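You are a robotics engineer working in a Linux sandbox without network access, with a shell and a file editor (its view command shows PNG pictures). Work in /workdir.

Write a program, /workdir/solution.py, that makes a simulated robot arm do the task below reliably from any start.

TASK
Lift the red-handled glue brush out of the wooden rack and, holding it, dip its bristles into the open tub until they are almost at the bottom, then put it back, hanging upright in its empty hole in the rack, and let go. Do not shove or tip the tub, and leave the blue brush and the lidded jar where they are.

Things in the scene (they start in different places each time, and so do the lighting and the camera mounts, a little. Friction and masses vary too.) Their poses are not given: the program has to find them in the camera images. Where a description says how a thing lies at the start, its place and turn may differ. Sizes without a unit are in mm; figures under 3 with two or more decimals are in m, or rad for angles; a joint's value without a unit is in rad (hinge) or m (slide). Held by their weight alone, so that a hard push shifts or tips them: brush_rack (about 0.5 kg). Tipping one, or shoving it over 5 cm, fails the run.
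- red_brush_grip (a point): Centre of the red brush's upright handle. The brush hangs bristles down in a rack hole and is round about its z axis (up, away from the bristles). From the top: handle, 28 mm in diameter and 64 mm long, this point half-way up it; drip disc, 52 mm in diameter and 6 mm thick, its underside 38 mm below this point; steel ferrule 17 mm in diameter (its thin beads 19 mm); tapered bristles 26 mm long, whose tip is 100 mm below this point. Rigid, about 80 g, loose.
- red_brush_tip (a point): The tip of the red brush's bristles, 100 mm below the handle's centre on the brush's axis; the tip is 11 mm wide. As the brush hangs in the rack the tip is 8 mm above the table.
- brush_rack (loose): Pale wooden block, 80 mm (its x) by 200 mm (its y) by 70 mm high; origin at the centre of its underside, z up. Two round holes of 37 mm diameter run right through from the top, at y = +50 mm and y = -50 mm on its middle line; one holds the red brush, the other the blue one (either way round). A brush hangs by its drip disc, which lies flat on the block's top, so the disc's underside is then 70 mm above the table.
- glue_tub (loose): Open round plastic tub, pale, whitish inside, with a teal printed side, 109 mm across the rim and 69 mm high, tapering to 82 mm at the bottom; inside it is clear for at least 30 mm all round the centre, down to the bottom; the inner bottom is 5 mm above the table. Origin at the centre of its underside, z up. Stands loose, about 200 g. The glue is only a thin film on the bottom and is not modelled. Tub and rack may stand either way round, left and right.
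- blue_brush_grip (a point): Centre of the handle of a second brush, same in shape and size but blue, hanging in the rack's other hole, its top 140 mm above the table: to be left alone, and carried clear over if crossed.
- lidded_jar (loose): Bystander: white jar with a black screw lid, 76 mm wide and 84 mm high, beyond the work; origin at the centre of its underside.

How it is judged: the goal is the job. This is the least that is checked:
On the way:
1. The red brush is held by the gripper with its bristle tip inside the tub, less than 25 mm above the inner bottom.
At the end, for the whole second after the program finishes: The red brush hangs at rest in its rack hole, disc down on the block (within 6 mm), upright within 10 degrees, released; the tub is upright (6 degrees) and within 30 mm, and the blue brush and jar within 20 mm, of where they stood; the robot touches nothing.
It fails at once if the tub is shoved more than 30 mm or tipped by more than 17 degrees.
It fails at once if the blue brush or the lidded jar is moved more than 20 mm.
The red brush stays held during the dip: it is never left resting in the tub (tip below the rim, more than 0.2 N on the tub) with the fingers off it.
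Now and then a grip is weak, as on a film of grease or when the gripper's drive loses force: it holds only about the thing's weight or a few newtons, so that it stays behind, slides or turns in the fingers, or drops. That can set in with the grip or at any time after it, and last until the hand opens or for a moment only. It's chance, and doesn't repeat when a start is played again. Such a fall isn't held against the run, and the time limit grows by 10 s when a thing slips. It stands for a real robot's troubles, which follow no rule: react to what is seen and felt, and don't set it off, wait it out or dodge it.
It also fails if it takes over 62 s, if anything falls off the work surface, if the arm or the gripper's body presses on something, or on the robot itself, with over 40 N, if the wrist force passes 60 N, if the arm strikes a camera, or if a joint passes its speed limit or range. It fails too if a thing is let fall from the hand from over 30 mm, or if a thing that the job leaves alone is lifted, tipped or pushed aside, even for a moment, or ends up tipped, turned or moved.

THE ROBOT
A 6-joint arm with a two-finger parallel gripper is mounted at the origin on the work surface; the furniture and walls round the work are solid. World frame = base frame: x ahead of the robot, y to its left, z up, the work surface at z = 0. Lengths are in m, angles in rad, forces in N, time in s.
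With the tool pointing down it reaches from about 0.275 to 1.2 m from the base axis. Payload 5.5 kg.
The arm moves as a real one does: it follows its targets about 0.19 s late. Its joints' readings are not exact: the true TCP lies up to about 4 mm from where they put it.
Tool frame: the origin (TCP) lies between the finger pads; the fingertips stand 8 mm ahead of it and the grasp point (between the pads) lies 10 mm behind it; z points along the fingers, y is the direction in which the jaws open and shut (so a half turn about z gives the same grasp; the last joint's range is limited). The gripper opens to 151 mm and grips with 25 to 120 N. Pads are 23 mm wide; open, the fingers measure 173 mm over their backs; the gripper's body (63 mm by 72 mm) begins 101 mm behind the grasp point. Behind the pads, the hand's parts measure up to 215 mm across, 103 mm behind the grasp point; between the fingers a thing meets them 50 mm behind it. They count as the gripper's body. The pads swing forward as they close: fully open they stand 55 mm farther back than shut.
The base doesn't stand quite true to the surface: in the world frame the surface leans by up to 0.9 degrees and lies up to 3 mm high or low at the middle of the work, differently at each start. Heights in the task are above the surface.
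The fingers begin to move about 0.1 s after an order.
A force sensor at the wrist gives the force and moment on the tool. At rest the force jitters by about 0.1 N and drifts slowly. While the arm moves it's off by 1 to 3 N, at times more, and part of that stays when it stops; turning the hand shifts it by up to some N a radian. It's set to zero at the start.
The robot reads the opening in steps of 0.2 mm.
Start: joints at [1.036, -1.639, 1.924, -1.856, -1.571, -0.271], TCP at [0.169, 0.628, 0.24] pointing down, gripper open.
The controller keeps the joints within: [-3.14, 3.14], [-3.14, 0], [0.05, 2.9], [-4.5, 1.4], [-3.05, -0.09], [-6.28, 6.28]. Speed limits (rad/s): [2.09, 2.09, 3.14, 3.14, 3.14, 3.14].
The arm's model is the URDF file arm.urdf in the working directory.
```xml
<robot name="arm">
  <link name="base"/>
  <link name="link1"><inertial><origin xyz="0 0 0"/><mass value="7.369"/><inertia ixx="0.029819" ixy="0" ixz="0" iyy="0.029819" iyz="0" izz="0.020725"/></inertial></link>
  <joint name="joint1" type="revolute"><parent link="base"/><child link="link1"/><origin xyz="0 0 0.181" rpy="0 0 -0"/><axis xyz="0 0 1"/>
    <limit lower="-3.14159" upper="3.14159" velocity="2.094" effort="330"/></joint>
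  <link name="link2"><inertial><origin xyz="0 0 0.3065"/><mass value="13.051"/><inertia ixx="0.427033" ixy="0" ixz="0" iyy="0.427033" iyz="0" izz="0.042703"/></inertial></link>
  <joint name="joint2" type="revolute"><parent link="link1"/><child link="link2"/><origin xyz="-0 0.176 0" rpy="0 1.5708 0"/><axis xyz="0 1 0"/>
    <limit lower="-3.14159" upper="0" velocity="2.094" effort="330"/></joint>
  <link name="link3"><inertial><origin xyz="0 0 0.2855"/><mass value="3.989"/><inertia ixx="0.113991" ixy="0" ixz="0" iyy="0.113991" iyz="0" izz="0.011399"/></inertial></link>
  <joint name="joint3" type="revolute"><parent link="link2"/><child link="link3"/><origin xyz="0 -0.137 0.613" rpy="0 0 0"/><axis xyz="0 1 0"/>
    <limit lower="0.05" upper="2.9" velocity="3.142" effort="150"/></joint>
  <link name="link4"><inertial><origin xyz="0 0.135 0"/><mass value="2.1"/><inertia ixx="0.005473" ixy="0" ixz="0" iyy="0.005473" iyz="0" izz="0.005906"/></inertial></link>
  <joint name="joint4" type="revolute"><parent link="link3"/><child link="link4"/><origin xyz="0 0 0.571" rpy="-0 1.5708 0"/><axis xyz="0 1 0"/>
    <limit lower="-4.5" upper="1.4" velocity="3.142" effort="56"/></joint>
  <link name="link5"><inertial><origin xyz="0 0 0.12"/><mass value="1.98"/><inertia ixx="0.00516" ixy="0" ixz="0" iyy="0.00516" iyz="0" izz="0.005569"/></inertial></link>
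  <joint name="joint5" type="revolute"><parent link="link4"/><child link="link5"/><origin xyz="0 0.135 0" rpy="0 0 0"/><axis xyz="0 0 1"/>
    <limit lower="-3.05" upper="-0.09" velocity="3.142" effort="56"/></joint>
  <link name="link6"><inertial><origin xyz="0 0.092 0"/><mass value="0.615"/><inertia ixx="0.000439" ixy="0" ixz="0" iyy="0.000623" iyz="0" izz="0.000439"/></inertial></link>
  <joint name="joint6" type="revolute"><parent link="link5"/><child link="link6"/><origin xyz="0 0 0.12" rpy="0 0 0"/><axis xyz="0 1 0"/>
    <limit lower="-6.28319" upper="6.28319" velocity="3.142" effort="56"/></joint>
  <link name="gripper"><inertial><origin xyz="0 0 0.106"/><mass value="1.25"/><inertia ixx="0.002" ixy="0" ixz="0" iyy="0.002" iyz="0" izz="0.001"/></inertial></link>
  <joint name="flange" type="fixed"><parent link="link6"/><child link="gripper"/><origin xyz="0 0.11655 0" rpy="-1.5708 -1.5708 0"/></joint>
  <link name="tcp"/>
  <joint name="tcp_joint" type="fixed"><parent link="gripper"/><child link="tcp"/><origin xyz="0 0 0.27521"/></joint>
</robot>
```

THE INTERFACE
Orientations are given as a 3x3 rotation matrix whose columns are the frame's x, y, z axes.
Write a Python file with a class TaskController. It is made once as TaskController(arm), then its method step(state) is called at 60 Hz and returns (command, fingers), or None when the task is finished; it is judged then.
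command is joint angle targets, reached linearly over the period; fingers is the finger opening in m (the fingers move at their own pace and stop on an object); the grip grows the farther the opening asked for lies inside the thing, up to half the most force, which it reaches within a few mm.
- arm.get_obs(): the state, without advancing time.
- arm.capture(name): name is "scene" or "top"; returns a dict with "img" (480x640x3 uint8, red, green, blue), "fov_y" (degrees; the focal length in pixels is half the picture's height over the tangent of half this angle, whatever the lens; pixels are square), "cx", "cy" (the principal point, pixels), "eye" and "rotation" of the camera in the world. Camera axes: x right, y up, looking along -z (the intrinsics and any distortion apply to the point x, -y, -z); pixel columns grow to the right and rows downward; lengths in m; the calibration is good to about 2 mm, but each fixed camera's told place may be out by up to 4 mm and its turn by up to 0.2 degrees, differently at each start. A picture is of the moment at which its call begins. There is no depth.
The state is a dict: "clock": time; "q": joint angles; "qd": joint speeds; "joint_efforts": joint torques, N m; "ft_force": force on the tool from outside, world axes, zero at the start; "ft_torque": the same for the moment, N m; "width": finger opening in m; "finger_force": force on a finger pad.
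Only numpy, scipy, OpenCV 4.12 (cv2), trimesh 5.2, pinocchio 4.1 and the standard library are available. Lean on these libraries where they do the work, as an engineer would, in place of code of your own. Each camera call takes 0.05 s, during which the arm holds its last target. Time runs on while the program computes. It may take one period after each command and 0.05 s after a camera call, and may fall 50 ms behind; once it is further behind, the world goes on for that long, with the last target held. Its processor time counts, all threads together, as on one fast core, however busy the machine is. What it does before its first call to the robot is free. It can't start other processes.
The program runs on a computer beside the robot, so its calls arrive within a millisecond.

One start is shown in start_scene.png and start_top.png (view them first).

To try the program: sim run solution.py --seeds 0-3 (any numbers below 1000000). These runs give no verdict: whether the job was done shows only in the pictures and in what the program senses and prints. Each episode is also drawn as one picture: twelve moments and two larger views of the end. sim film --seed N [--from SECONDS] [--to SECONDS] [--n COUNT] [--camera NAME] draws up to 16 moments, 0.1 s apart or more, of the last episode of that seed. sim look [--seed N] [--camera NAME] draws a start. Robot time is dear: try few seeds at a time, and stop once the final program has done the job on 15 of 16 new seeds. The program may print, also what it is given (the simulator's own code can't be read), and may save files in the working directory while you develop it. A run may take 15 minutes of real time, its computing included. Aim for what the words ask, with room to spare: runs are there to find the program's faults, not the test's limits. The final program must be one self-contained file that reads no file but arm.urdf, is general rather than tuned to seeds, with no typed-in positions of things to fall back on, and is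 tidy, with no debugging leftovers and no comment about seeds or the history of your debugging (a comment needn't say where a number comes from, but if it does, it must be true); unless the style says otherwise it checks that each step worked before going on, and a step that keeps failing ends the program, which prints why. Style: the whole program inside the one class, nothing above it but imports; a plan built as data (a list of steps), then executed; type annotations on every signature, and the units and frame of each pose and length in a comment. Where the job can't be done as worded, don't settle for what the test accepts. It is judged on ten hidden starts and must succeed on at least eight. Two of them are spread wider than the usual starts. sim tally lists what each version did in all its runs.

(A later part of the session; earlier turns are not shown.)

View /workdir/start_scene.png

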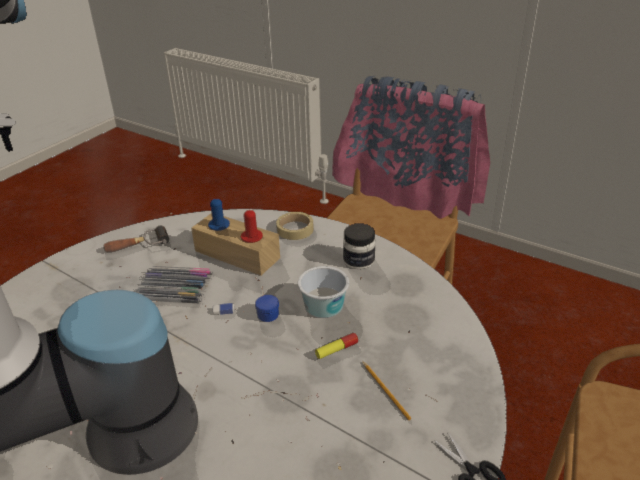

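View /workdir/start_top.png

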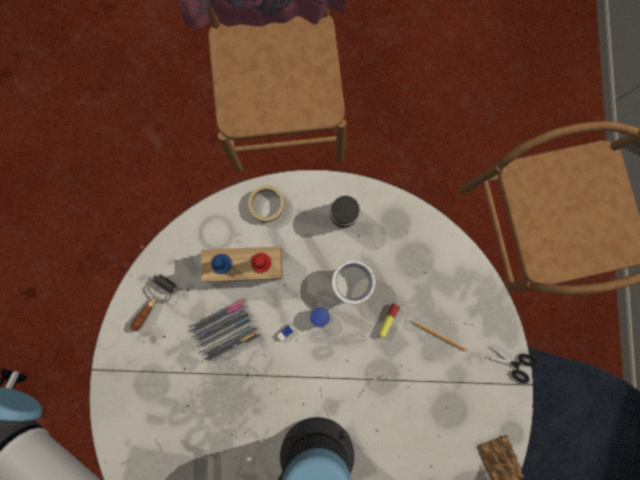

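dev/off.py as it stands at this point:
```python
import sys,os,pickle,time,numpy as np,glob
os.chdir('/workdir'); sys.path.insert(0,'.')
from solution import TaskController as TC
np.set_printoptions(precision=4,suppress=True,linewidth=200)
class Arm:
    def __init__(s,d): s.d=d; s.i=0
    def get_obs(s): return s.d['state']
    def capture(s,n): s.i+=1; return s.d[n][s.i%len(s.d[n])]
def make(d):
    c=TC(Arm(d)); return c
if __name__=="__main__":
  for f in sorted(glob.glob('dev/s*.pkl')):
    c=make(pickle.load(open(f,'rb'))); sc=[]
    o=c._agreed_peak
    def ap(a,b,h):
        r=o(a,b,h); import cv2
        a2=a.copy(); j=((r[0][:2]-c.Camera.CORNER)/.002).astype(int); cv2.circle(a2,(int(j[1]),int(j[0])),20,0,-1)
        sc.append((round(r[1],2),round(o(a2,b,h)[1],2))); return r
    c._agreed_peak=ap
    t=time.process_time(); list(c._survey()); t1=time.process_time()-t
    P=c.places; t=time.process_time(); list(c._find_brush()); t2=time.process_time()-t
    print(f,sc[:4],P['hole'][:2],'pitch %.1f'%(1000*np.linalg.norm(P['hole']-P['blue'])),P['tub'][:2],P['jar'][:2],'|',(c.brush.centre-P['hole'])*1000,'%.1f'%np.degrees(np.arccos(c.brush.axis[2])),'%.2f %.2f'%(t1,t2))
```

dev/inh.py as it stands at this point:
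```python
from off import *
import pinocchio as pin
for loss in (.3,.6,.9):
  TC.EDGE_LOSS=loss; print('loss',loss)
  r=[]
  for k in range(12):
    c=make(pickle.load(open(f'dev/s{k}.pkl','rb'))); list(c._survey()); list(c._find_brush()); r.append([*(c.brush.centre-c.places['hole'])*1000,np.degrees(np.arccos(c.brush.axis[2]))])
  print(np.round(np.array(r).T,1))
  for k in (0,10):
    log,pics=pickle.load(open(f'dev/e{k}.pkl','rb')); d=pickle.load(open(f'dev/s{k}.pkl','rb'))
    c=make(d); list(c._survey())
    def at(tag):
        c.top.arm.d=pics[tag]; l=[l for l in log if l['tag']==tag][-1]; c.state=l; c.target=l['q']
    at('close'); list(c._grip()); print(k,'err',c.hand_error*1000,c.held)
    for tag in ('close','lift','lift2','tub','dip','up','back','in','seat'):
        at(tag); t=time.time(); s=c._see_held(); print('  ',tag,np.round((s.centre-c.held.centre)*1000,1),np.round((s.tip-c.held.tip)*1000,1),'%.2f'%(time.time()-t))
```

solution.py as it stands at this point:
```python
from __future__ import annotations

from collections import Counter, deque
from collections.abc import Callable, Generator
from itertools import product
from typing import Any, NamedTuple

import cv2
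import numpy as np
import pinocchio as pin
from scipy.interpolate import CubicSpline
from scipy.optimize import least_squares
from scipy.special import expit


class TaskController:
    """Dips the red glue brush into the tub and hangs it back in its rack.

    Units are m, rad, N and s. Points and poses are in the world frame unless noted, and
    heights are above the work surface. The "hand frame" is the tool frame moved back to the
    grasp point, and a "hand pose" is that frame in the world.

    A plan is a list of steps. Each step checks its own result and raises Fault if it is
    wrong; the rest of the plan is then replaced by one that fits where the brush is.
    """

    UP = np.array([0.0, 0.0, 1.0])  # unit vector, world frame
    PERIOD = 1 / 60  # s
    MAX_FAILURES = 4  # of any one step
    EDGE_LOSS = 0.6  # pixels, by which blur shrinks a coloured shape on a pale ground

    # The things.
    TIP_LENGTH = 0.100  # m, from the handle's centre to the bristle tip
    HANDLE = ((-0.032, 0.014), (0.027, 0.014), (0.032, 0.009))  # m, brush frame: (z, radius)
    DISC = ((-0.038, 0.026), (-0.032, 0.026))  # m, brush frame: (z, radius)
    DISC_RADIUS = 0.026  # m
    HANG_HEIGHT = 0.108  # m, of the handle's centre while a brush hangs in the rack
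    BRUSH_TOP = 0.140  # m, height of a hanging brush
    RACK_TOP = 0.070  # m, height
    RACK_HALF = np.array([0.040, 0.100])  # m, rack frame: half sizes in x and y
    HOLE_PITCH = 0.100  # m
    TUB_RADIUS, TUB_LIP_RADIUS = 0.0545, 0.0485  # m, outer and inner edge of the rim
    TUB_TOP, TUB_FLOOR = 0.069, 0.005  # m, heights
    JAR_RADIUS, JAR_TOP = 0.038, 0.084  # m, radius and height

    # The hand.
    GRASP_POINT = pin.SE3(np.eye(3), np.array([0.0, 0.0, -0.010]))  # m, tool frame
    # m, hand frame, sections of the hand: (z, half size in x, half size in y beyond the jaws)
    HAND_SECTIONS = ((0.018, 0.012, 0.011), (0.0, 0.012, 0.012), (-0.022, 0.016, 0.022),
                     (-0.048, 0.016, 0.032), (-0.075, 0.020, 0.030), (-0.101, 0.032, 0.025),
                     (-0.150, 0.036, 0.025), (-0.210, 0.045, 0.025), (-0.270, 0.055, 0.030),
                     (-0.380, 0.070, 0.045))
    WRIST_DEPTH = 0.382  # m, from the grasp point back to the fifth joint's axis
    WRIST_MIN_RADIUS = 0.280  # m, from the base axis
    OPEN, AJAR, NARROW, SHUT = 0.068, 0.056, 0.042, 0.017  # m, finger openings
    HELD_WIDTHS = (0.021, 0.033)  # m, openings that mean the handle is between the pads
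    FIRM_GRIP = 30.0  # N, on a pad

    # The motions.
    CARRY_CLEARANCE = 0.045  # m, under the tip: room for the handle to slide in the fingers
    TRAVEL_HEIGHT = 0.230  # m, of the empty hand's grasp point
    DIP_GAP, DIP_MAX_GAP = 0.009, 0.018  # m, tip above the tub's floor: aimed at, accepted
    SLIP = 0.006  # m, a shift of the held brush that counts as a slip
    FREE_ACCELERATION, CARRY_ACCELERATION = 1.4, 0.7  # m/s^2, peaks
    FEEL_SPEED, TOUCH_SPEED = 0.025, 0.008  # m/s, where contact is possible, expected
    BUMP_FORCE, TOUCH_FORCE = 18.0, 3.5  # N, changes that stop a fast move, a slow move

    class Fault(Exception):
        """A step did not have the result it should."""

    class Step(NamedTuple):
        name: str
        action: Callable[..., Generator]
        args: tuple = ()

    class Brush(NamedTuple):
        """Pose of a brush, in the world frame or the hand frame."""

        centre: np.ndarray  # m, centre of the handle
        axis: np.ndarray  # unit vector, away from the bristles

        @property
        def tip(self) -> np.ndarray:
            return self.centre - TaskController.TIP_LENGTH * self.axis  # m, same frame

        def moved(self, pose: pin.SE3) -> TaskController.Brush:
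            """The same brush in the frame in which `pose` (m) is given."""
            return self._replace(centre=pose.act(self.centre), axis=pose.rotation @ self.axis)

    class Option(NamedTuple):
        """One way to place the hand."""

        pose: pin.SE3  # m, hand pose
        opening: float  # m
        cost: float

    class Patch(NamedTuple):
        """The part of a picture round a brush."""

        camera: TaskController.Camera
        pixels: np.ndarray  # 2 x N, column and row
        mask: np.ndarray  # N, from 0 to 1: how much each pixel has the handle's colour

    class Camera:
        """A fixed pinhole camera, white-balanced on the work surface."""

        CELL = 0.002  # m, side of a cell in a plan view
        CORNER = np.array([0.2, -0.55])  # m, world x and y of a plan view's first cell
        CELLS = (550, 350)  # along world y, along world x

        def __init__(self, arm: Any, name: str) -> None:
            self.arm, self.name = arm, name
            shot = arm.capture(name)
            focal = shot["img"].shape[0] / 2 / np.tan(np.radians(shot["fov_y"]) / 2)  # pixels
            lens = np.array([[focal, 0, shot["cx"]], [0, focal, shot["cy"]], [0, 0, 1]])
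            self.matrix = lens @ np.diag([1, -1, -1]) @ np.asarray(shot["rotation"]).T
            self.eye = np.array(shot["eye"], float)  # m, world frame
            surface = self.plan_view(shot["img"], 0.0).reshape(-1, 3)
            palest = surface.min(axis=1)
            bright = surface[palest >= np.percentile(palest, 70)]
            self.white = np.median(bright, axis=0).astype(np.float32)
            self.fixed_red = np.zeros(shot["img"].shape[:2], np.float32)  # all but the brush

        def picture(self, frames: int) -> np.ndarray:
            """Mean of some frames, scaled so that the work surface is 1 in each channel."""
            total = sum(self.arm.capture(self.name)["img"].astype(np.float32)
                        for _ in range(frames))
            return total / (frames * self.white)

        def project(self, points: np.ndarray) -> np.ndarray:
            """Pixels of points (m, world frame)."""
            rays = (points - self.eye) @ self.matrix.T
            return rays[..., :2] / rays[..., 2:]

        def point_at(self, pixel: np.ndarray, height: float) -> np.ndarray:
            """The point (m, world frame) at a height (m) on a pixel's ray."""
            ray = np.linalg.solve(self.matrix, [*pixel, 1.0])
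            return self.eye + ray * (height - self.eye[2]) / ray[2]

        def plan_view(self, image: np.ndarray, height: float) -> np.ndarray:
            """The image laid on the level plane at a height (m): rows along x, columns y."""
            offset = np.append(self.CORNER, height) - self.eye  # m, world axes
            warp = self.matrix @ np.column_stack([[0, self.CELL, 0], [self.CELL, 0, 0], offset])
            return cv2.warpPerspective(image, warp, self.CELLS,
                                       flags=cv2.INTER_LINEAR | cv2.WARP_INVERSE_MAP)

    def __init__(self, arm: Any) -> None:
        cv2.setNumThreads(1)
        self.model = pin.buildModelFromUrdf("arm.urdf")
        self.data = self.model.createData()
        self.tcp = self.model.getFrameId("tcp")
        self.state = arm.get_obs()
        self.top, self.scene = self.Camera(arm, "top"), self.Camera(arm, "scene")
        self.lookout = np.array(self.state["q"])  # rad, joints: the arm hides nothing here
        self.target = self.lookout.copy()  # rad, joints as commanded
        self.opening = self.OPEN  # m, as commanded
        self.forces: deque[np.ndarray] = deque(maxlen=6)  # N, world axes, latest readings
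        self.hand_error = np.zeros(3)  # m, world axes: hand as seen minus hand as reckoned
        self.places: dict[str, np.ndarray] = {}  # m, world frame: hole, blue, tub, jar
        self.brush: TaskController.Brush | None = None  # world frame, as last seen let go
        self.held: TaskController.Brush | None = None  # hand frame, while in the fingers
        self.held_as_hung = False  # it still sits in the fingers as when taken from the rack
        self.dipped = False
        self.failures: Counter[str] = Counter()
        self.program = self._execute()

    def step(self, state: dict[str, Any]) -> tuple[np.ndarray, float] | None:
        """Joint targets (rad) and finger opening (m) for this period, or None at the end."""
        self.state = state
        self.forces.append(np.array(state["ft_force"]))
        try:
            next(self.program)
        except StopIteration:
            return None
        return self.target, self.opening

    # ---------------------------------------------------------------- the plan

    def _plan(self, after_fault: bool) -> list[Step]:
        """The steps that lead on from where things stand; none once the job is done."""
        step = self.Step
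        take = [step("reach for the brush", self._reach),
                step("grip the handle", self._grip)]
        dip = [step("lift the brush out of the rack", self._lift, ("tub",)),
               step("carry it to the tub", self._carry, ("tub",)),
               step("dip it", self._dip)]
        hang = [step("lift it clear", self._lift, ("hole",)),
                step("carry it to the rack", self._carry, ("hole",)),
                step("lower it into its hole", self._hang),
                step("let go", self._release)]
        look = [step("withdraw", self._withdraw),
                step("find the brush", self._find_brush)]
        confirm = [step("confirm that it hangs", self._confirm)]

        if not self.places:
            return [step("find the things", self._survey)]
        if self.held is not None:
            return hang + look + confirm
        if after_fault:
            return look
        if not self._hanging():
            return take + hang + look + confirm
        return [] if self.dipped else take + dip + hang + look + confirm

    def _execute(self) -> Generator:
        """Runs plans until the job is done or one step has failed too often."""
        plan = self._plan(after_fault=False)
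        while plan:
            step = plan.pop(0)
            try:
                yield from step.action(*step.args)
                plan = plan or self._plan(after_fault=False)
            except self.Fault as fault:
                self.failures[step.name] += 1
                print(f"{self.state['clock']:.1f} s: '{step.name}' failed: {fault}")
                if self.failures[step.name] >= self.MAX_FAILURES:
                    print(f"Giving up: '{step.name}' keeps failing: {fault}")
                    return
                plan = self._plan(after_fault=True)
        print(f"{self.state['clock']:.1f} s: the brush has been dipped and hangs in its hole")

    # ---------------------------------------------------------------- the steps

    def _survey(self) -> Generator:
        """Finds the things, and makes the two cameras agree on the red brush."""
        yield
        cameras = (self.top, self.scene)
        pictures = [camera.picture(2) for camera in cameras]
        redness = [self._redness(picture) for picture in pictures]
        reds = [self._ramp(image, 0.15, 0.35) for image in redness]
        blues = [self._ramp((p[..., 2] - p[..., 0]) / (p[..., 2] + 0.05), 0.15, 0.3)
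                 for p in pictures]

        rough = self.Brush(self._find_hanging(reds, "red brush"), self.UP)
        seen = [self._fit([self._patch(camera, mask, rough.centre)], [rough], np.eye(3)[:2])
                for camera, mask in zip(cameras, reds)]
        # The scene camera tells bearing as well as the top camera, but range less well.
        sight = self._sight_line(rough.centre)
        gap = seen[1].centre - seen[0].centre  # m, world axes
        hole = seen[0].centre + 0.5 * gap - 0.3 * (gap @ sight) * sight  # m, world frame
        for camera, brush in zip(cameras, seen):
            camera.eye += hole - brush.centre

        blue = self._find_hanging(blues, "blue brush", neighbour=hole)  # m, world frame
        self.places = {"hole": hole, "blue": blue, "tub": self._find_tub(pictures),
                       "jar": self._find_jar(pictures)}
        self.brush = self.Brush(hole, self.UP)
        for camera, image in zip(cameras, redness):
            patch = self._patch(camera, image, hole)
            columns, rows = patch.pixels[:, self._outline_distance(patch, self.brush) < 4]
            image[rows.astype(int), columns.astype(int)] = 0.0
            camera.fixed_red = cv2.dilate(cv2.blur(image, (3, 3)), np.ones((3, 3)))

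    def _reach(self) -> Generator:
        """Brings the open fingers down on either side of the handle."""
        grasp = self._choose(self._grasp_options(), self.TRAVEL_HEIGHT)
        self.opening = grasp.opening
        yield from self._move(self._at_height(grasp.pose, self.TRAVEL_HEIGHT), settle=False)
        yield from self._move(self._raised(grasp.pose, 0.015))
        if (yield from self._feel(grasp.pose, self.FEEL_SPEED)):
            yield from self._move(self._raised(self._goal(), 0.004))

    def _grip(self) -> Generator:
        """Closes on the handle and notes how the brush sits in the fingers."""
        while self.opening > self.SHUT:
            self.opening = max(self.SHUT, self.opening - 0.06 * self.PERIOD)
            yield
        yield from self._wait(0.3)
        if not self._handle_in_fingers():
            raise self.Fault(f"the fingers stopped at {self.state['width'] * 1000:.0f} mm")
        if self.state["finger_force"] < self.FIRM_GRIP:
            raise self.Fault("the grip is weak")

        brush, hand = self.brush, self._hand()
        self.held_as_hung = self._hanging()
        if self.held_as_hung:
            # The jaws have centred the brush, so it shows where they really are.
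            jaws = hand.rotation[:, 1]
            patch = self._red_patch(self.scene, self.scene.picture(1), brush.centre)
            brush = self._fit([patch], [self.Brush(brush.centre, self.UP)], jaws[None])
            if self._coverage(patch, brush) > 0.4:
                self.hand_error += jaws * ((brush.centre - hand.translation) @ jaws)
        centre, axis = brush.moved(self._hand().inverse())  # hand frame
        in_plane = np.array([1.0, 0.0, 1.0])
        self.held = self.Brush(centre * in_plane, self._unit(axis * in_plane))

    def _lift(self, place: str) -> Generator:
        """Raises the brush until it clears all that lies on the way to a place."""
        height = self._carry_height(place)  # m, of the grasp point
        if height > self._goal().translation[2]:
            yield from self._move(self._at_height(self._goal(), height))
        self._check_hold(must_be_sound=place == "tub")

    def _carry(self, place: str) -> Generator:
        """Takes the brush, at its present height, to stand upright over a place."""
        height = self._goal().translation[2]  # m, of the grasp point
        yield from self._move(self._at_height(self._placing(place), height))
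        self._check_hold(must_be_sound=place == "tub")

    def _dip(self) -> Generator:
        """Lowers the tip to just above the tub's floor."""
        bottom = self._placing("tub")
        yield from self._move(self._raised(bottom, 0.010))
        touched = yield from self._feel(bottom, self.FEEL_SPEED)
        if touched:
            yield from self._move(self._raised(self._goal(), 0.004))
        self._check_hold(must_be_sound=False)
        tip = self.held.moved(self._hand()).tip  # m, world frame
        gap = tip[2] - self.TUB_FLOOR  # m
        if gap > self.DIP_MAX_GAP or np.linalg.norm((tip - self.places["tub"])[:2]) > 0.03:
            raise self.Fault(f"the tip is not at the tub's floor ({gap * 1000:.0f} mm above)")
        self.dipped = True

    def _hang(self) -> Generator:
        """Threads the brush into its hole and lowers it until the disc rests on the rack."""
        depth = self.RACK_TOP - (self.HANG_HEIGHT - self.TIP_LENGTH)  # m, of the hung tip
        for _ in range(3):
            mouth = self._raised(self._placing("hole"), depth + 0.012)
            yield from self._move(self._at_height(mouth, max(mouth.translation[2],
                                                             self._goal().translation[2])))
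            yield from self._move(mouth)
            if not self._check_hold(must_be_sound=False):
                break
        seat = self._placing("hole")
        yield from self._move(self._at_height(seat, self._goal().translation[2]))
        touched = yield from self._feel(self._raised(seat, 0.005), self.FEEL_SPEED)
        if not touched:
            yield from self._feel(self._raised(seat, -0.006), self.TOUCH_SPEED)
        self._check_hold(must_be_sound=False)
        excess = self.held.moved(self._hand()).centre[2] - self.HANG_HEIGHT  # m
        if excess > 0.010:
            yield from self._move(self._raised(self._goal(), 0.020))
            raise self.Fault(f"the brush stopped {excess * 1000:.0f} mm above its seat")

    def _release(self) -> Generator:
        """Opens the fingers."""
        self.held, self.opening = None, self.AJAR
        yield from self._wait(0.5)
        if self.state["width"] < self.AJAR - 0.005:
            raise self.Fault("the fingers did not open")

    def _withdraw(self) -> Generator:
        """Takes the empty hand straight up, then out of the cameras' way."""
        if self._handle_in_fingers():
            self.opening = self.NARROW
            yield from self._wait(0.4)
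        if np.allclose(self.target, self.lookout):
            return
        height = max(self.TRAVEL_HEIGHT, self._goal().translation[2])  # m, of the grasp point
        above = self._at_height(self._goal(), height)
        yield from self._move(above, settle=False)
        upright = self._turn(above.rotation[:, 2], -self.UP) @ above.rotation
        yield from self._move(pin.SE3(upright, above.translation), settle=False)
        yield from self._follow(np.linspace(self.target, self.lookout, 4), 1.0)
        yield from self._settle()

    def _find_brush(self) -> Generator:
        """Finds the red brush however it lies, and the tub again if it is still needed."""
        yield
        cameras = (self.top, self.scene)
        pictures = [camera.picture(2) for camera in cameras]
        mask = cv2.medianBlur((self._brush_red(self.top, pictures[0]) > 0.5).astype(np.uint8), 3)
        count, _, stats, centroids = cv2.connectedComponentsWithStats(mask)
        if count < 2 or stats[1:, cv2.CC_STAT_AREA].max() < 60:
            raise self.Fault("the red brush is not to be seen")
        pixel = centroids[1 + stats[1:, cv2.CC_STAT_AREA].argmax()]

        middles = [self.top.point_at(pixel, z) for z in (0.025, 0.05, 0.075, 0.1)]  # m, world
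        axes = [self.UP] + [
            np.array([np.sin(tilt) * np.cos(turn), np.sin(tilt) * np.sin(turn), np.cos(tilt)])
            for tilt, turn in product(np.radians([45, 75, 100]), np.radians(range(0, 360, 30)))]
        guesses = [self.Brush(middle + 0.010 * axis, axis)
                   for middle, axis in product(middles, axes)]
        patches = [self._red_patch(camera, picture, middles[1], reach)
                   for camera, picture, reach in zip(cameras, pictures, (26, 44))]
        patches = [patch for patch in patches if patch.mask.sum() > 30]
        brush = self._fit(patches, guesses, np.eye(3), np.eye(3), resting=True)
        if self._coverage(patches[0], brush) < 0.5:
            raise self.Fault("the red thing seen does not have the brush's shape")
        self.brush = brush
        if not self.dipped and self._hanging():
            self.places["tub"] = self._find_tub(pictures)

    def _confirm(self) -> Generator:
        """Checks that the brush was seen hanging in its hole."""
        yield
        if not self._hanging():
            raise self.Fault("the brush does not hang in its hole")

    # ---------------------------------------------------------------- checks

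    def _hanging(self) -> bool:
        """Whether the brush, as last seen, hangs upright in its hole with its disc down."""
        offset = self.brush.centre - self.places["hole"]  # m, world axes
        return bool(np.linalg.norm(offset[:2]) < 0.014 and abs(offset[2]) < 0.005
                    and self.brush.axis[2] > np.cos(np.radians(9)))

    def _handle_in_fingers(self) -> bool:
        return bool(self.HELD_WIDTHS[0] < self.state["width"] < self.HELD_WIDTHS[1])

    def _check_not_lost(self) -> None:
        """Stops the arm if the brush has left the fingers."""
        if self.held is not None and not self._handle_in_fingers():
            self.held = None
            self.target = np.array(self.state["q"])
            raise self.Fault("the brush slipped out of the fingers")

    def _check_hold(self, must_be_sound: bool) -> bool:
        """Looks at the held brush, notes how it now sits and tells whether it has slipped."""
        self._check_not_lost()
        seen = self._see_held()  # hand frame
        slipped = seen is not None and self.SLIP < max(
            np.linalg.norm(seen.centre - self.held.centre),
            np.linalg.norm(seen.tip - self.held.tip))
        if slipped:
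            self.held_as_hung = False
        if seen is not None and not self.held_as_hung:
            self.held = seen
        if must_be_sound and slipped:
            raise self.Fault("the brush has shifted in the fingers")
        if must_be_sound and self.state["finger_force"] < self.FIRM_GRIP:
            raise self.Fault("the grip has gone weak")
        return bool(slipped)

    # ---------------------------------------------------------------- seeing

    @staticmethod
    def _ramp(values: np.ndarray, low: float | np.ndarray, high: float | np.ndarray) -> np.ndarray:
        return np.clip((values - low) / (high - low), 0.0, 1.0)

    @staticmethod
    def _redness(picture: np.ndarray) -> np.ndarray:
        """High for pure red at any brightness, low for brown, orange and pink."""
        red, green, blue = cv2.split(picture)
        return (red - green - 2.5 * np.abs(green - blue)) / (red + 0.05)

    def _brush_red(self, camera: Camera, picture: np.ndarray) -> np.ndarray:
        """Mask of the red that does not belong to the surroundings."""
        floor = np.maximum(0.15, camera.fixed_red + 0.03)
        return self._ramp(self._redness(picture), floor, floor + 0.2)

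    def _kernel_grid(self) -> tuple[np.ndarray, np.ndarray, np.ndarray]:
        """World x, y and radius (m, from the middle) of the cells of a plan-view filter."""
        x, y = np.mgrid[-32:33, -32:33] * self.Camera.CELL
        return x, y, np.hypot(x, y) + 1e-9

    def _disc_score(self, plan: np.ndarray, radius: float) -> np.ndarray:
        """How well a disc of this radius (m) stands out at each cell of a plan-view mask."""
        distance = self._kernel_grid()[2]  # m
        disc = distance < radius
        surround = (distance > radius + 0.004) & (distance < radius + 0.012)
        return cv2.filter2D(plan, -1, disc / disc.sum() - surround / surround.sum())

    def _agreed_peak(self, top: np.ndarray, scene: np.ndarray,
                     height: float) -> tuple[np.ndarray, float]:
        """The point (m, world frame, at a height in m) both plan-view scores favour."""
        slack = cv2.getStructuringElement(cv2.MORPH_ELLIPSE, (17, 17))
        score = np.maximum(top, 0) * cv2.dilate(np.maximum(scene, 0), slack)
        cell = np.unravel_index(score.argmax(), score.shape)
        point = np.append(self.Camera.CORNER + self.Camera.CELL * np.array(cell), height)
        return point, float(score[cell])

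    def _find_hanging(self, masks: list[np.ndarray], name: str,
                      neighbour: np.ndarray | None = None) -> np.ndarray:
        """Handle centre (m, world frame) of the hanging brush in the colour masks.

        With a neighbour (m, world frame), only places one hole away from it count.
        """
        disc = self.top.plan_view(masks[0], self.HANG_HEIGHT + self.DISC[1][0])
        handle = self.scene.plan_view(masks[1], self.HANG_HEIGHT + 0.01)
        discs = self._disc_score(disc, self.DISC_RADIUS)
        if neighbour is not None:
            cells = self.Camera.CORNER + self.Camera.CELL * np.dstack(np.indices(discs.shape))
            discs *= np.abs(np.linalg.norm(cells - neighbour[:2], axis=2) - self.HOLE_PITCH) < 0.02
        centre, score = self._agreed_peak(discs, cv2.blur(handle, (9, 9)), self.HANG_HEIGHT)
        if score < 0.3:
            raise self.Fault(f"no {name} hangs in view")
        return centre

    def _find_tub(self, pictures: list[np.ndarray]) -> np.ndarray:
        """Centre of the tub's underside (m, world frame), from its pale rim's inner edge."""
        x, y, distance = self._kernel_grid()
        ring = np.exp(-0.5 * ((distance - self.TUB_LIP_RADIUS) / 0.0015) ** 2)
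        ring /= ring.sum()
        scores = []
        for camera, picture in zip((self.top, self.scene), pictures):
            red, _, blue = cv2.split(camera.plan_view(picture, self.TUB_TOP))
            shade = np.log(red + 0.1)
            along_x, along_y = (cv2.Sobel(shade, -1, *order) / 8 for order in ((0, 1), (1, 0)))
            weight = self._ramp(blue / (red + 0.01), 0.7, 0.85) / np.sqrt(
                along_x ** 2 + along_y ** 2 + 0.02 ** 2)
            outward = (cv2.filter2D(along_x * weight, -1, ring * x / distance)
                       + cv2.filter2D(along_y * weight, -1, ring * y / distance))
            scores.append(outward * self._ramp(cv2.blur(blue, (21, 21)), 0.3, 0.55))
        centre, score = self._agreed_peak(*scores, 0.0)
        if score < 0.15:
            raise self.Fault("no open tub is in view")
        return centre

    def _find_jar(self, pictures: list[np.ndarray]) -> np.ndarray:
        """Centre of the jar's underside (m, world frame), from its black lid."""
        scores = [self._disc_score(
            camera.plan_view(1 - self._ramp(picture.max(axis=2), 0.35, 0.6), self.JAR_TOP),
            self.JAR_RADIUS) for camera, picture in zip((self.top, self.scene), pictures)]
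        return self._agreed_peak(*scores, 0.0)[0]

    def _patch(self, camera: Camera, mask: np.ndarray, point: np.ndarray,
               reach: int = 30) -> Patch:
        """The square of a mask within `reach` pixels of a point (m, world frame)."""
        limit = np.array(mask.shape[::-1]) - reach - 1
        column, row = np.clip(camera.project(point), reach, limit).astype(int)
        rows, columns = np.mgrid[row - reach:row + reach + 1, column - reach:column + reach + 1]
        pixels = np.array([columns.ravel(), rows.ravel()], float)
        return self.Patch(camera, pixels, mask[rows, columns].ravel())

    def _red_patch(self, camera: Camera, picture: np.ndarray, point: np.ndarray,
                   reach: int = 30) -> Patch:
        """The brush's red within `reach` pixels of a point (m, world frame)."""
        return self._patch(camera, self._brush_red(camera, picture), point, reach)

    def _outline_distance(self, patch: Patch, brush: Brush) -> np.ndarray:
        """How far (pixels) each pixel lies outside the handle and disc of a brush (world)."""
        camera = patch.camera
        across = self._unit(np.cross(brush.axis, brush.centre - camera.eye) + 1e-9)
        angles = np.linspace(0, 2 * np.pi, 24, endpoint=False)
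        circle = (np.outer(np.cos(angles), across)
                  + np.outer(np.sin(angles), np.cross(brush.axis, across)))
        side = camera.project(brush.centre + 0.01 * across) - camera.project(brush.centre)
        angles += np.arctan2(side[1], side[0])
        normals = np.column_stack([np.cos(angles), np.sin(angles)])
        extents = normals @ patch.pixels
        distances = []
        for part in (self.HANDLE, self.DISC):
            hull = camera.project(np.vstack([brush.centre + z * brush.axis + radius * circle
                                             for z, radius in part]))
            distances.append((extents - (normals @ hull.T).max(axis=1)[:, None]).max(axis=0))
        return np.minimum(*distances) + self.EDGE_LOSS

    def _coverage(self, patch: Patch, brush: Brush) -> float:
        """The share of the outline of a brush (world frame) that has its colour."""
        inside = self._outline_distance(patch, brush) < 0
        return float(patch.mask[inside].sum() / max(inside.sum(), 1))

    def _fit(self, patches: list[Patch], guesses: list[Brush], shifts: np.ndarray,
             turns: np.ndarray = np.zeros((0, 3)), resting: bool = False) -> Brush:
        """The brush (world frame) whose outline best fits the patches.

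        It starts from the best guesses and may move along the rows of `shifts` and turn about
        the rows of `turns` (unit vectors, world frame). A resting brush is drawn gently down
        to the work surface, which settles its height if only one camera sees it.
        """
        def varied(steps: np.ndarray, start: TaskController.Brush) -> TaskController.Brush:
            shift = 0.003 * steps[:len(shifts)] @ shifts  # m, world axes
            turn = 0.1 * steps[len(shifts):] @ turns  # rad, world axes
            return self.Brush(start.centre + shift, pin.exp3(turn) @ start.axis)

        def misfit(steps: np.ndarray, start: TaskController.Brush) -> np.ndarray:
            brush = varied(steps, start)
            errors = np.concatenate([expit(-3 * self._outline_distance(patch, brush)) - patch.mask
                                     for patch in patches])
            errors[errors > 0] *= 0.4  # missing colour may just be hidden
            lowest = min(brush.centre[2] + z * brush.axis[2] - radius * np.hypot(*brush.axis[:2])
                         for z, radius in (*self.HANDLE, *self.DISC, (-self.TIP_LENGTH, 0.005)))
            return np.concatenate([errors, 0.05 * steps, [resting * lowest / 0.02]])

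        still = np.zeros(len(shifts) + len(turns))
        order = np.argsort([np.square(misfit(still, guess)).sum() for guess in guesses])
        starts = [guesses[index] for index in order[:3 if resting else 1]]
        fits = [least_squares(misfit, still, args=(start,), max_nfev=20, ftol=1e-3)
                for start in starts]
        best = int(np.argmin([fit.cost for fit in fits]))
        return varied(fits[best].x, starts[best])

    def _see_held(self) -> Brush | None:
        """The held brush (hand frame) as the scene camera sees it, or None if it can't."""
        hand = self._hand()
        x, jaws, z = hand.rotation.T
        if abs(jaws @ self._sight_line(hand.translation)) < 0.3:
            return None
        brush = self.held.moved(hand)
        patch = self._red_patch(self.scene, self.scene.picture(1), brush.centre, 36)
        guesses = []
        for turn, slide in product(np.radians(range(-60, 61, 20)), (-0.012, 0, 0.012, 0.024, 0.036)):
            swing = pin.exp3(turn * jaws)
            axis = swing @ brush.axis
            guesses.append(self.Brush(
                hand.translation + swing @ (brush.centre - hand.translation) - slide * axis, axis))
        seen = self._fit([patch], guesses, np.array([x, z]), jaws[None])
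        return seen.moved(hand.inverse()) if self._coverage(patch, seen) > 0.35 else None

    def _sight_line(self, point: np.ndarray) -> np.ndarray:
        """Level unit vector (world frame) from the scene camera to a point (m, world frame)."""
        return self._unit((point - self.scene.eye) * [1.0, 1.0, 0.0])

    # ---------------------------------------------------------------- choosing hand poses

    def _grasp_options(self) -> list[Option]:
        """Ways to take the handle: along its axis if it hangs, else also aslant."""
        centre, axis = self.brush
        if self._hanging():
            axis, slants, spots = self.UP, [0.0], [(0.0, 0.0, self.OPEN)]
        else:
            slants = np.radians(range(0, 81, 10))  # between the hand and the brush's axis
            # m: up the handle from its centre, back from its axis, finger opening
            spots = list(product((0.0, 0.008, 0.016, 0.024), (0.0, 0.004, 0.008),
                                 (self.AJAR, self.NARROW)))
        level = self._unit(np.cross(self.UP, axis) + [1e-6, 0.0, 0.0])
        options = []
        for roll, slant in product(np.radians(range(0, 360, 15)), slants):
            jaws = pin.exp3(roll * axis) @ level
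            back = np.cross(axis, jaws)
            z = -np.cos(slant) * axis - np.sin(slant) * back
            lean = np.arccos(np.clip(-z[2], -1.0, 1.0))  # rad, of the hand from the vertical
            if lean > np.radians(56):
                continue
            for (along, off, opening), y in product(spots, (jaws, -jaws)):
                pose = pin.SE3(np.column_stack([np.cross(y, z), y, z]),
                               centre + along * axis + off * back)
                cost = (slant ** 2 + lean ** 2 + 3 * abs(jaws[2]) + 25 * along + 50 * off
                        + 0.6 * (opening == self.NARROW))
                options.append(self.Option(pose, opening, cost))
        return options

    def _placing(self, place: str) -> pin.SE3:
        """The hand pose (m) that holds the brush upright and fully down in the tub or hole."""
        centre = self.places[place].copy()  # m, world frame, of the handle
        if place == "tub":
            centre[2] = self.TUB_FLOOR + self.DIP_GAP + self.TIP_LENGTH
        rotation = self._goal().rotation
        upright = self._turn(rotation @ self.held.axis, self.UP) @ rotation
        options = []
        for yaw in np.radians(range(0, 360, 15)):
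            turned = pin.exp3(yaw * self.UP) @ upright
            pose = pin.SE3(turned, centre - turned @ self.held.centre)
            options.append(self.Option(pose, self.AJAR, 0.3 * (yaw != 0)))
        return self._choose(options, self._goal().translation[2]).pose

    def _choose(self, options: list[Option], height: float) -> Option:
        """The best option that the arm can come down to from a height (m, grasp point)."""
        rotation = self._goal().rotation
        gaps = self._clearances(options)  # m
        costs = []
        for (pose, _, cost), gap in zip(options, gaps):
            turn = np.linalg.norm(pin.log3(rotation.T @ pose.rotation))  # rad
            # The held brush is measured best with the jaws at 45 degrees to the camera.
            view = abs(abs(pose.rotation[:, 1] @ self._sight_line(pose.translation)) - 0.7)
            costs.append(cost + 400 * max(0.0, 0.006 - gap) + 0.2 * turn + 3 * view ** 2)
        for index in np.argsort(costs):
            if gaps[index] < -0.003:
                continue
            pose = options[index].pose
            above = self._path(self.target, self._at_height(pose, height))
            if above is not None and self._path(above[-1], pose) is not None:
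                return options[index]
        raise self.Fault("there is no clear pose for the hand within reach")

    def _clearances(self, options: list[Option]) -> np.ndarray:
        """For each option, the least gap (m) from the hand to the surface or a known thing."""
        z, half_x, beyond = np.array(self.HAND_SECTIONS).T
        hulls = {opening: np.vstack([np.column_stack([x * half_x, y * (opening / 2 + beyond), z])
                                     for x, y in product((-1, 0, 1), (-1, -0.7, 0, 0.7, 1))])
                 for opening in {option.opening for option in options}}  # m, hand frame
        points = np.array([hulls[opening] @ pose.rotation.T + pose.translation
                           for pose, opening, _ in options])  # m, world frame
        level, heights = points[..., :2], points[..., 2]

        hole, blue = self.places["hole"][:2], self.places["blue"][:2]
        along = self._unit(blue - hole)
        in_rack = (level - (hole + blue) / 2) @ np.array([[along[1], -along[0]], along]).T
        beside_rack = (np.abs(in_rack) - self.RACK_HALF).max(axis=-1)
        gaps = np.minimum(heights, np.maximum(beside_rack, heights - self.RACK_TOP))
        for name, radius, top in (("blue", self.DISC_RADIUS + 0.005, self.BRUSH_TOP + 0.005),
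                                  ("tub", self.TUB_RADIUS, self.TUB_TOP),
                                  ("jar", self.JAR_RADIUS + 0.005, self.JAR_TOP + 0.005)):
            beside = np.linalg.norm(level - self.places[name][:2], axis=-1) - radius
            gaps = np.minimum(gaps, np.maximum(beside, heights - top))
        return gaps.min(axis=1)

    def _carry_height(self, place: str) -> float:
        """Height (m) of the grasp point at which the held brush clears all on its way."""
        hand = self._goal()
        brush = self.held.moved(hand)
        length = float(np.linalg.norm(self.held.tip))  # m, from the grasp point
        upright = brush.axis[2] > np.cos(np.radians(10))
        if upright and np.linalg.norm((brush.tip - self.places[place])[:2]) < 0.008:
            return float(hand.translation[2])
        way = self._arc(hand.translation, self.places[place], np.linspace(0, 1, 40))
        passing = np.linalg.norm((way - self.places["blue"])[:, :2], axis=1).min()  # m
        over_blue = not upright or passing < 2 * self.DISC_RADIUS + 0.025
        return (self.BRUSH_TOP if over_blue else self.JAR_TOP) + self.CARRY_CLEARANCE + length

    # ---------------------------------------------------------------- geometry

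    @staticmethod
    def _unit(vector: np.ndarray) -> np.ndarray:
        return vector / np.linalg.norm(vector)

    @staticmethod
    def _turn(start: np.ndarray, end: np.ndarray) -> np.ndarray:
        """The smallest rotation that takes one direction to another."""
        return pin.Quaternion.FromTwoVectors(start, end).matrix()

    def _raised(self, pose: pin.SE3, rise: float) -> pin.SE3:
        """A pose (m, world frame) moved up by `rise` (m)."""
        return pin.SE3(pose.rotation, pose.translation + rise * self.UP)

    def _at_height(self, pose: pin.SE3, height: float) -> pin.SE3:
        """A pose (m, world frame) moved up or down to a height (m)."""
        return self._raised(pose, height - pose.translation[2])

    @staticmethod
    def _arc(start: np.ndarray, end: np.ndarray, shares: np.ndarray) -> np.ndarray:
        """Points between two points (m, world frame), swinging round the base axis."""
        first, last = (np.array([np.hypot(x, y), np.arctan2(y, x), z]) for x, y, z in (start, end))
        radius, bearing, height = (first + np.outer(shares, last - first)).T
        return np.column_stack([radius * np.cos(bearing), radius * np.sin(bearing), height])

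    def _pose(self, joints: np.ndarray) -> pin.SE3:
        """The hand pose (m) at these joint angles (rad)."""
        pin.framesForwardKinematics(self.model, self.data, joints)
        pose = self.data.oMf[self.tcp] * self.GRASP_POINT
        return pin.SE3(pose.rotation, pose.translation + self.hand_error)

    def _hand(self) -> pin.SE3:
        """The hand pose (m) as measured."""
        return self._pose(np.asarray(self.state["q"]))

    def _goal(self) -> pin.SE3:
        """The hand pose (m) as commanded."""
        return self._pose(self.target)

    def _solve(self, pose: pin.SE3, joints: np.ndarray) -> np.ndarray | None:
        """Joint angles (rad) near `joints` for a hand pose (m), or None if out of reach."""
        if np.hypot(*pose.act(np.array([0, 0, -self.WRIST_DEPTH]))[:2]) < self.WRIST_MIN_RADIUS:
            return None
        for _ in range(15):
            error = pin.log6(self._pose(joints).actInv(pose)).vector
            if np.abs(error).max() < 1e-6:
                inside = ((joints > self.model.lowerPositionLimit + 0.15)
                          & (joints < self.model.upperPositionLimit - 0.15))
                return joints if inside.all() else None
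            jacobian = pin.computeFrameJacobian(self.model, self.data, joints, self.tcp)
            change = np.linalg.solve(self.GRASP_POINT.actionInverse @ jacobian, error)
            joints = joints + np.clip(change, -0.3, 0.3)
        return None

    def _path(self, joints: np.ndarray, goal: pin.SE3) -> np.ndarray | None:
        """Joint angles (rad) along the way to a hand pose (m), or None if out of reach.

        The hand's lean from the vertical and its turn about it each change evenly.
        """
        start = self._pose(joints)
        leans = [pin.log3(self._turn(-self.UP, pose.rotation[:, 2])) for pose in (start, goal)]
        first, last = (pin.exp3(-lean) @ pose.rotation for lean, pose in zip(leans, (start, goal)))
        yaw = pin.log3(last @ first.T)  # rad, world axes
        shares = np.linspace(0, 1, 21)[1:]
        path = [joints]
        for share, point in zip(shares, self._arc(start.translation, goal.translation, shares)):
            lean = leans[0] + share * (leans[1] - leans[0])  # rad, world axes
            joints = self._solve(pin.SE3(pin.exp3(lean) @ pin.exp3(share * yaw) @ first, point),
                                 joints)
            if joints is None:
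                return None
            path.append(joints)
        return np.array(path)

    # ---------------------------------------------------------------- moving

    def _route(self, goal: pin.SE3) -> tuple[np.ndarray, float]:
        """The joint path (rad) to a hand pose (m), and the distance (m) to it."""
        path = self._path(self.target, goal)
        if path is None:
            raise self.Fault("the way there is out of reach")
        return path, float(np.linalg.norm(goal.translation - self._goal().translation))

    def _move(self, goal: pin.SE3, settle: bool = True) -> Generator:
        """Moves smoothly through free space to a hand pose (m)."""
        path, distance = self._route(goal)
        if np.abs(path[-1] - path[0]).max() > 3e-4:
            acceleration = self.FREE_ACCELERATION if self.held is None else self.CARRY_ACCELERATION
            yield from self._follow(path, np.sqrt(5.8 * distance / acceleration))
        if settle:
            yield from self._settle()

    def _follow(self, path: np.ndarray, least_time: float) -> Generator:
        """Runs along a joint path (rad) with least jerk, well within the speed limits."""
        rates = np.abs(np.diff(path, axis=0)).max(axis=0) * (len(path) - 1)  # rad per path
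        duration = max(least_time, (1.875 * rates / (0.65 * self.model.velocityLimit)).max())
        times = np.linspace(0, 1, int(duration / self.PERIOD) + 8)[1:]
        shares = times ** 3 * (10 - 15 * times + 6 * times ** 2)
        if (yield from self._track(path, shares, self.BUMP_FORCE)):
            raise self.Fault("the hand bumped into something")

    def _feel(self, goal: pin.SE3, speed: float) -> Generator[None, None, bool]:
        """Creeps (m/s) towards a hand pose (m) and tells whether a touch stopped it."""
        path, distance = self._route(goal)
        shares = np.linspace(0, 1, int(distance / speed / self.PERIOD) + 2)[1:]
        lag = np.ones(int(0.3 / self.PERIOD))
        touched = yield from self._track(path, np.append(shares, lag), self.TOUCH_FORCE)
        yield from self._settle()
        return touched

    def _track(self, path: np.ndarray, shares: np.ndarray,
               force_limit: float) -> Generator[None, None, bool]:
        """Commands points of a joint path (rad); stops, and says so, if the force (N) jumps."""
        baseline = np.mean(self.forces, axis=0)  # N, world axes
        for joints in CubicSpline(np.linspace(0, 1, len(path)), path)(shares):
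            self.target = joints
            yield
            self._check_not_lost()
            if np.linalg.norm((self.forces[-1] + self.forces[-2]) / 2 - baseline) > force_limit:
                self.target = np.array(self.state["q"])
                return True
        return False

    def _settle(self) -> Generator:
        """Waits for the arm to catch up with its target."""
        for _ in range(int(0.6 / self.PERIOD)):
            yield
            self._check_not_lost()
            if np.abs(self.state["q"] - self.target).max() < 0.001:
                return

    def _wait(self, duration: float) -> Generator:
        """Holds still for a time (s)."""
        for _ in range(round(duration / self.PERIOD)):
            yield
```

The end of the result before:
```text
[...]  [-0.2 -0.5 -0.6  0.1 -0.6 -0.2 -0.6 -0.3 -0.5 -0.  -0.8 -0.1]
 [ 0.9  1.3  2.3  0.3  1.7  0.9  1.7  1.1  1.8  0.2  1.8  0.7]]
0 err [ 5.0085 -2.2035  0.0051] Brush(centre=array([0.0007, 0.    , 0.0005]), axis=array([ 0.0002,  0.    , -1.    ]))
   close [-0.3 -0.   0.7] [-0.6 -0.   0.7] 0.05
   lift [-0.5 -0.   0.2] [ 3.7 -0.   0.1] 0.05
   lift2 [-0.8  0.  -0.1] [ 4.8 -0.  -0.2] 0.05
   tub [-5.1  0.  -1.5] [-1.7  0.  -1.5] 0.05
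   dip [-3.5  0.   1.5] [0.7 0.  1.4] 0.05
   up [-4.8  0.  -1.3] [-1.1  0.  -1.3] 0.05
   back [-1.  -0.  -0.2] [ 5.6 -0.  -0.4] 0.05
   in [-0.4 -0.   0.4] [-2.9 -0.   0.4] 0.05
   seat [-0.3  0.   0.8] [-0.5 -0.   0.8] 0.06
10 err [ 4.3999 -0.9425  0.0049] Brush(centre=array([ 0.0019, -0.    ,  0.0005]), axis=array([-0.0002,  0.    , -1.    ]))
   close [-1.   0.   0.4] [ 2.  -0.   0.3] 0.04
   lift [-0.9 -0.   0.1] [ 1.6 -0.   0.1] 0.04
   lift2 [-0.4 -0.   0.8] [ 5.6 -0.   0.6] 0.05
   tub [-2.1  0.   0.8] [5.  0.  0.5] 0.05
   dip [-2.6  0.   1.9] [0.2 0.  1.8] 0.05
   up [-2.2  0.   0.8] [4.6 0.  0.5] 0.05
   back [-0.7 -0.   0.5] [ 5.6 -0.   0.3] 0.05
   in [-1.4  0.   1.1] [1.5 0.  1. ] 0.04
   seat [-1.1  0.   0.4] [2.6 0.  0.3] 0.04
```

```bash
cd /workdir; python3 - <<'E'
s=open('solution.py').read()
s=s.replace("EDGE_LOSS = 0.6","EDGE_LOSS = 0.7")
s=s.replace('''        mask: np.ndarray  # N, from 0 to 1: how much each pixel has the handle's colour
''','''        mask: np.ndarray  # N, from 0 to 1: how much each pixel has the handle's colour
        in_view: np.ndarray | float = 1.0  # N or 1, from 0 to 1: trust that nothing hides it
''')
s=s.replace('''            errors[errors > 0] *= 0.4  # missing colour may just be hidden
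''','')
s=s.replace('''            errors = np.concatenate([expit(-3 * self._outline_distance(patch, brush)) - patch.mask
                                     for patch in patches])
''','''            errors = []
            for patch in patches:
                missing = expit(-3 * self._outline_distance(patch, brush)) - patch.mask
                errors.append(np.where(missing > 0, missing * patch.in_view, missing))
''')
s=s.replace("np.concatenate([errors, 0.05","np.concatenate([*errors, 0.05")
s=s.replace("patches = [patch for patch in patches if patch.mask.sum() > 30]","patches = [patch._replace(in_view=0.5) for patch in patches if patch.mask.sum() > 30]")
s=s.replace("patch = self._red_patch(self.scene, self.scene.picture(1), brush.centre)\n","patch = self._held_patch(brush.centre)\n")
s=s.replace("patch = self._red_patch(self.scene, self.scene.picture(1), brush.centre, 36)\n","patch = self._held_patch(brush.centre)\n")
s=s.replace('''    def _outline_distance(''','''    def _held_patch(self, point: np.ndarray) -> Patch:
        """The scene camera's view of the handle (m, world frame) behind the nearer finger."""
        patch = self._red_patch(self.scene, self.scene.picture(1), point, 36)
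        hand = self._hand()
        side = np.sign(hand.rotation[:, 1] @ (self.scene.eye - hand.translation))
        pad, margin = self.HANDLE[0][1], 0.002  # m
        finger = np.array([[x * (half_x + margin), side * y, z + margin]
                           for z, half_x, beyond in self.HAND_SECTIONS[:4]
                           for x, y in product((-1, 1), (pad - margin, pad + beyond))])  # m, hand
        outline = self.scene.project(finger @ hand.rotation.T + hand.translation)
        hull = cv2.convexHull(np.round(outline).astype(np.int32))
        in_view = cv2.fillConvexPoly(np.full_like(self.scene.fixed_red, 0.8), hull, 0.05)
        columns, rows = patch.pixels.astype(int)
        return patch._replace(in_view=in_view[rows, columns])

    def _outline_distance(''')
open('solution.py','w').write(s)
E
cat > dev/inh.py <<'E'
from off import *
import pinocchio as pin, cv2
from scipy.special import expit
T=[]
for k in (0,10):
    log,pics=pickle.load(open(f'dev/e{k}.pkl','rb')); d=pickle.load(open(f'dev/s{k}.pkl','rb'))
    c=make(d); list(c._survey())
    def at(tag):
        c.top.arm.d=pics[tag]; l=[l for l in log if l['tag']==tag][-1]; c.state=l; c.target=l['q']
    at('close'); list(c._grip()); print(k,'err',c.hand_error*1000,c.held); r1=[];r2=[]
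    for tag in ('close','lift','lift2','tub','dip','up','back','in','seat'):
        at(tag); t=time.time(); s=c._see_held(); print('  ',tag,np.round((s.centre-c.held.centre)*1000,1),np.round((s.tip-c.held.tip)*1000,1),'%.2f'%(time.time()-t))
        if tag in('close','lift2','tub','dip'):
            b=s.moved(c._hand()); p=c._held_patch(b.centre); m=expit(-3*c._outline_distance(p,b)); pic=c.scene.picture(1)
            im=pic[p.pixels[1].astype(int),p.pixels[0].astype(int)][:,::-1]*.9
            for r,a in ((r1,im),(r2,np.c_[1-p.in_view,m,p.mask])): r.append(cv2.resize(a.reshape(73,73,3),None,fx=4,fy=4,interpolation=cv2.INTER_NEAREST))
    T+=[np.hstack(r1),np.hstack(r2)]
cv2.imwrite('dev/m.png',np.clip(np.vstack(T)*255,0,255).astype(np.uint8))
E
OMP_NUM_THREADS=1 python3 dev/inh.py
```

View /workdir/dev/m.png

```text
0 err [ 4.3959 -1.934   0.0045] Brush(centre=array([0.0008, 0.    , 0.0005]), axis=array([ 0.0002,  0.    , -1.    ]))
   close [-0.3  0.   0.3] [ 0.7 -0.   0.3] 0.04
   lift [-0.7  0.  -0.3] [ 2.9 -0.  -0.4] 0.04
   lift2 [-1.1  0.  -0.5] [ 4.  -0.  -0.6] 0.04
   tub [-5.4  0.  -2.1] [-1.3 -0.  -2.2] 0.05
   dip [-3.5  0.   1.1] [0.4 0.  1. ] 0.05
   up [-5.1  0.  -1.9] [-0.9 -0.  -2. ] 0.06
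   back [-1.2  0.  -0.5] [ 4.5  0.  -0.7] 0.05
   in [-0.2  0.   0.1] [-0.8  0.   0.1] 0.05
   seat [-0.1  0.   0.5] [ 0.4 -0.   0.5] 0.05
10 err [ 3.5222 -0.7545  0.0039] Brush(centre=array([ 0.0018, -0.    ,  0.0005]), axis=array([-0.0002,  0.    , -1.    ]))
   close [-0.3 -0.  -0.1] [ 3.9 -0.  -0.2] 0.05
   lift [-0.8  0.  -0.6] [ 1.8 -0.  -0.6] 0.05
   lift2 [-0.5  0.   0.3] [5.3 0.  0.1] 0.06
   tub [-1.9  0.   0.2] [ 4.7 -0.   0. ] 0.06
   dip [-2.   0.   1.1] [-0.7 -0.   1.1] 0.06
   up [-1.9  0.   0.2] [ 4.6  0.  -0. ] 0.06
   back [-0.7  0.   0.1] [ 5.3  0.  -0.1] 0.06
   in [-0.9  0.   0.5] [ 2.9 -0.   0.4] 0.05
   seat [-0.4  0.  -0.1] [ 4.3  0.  -0.2] 0.04
```

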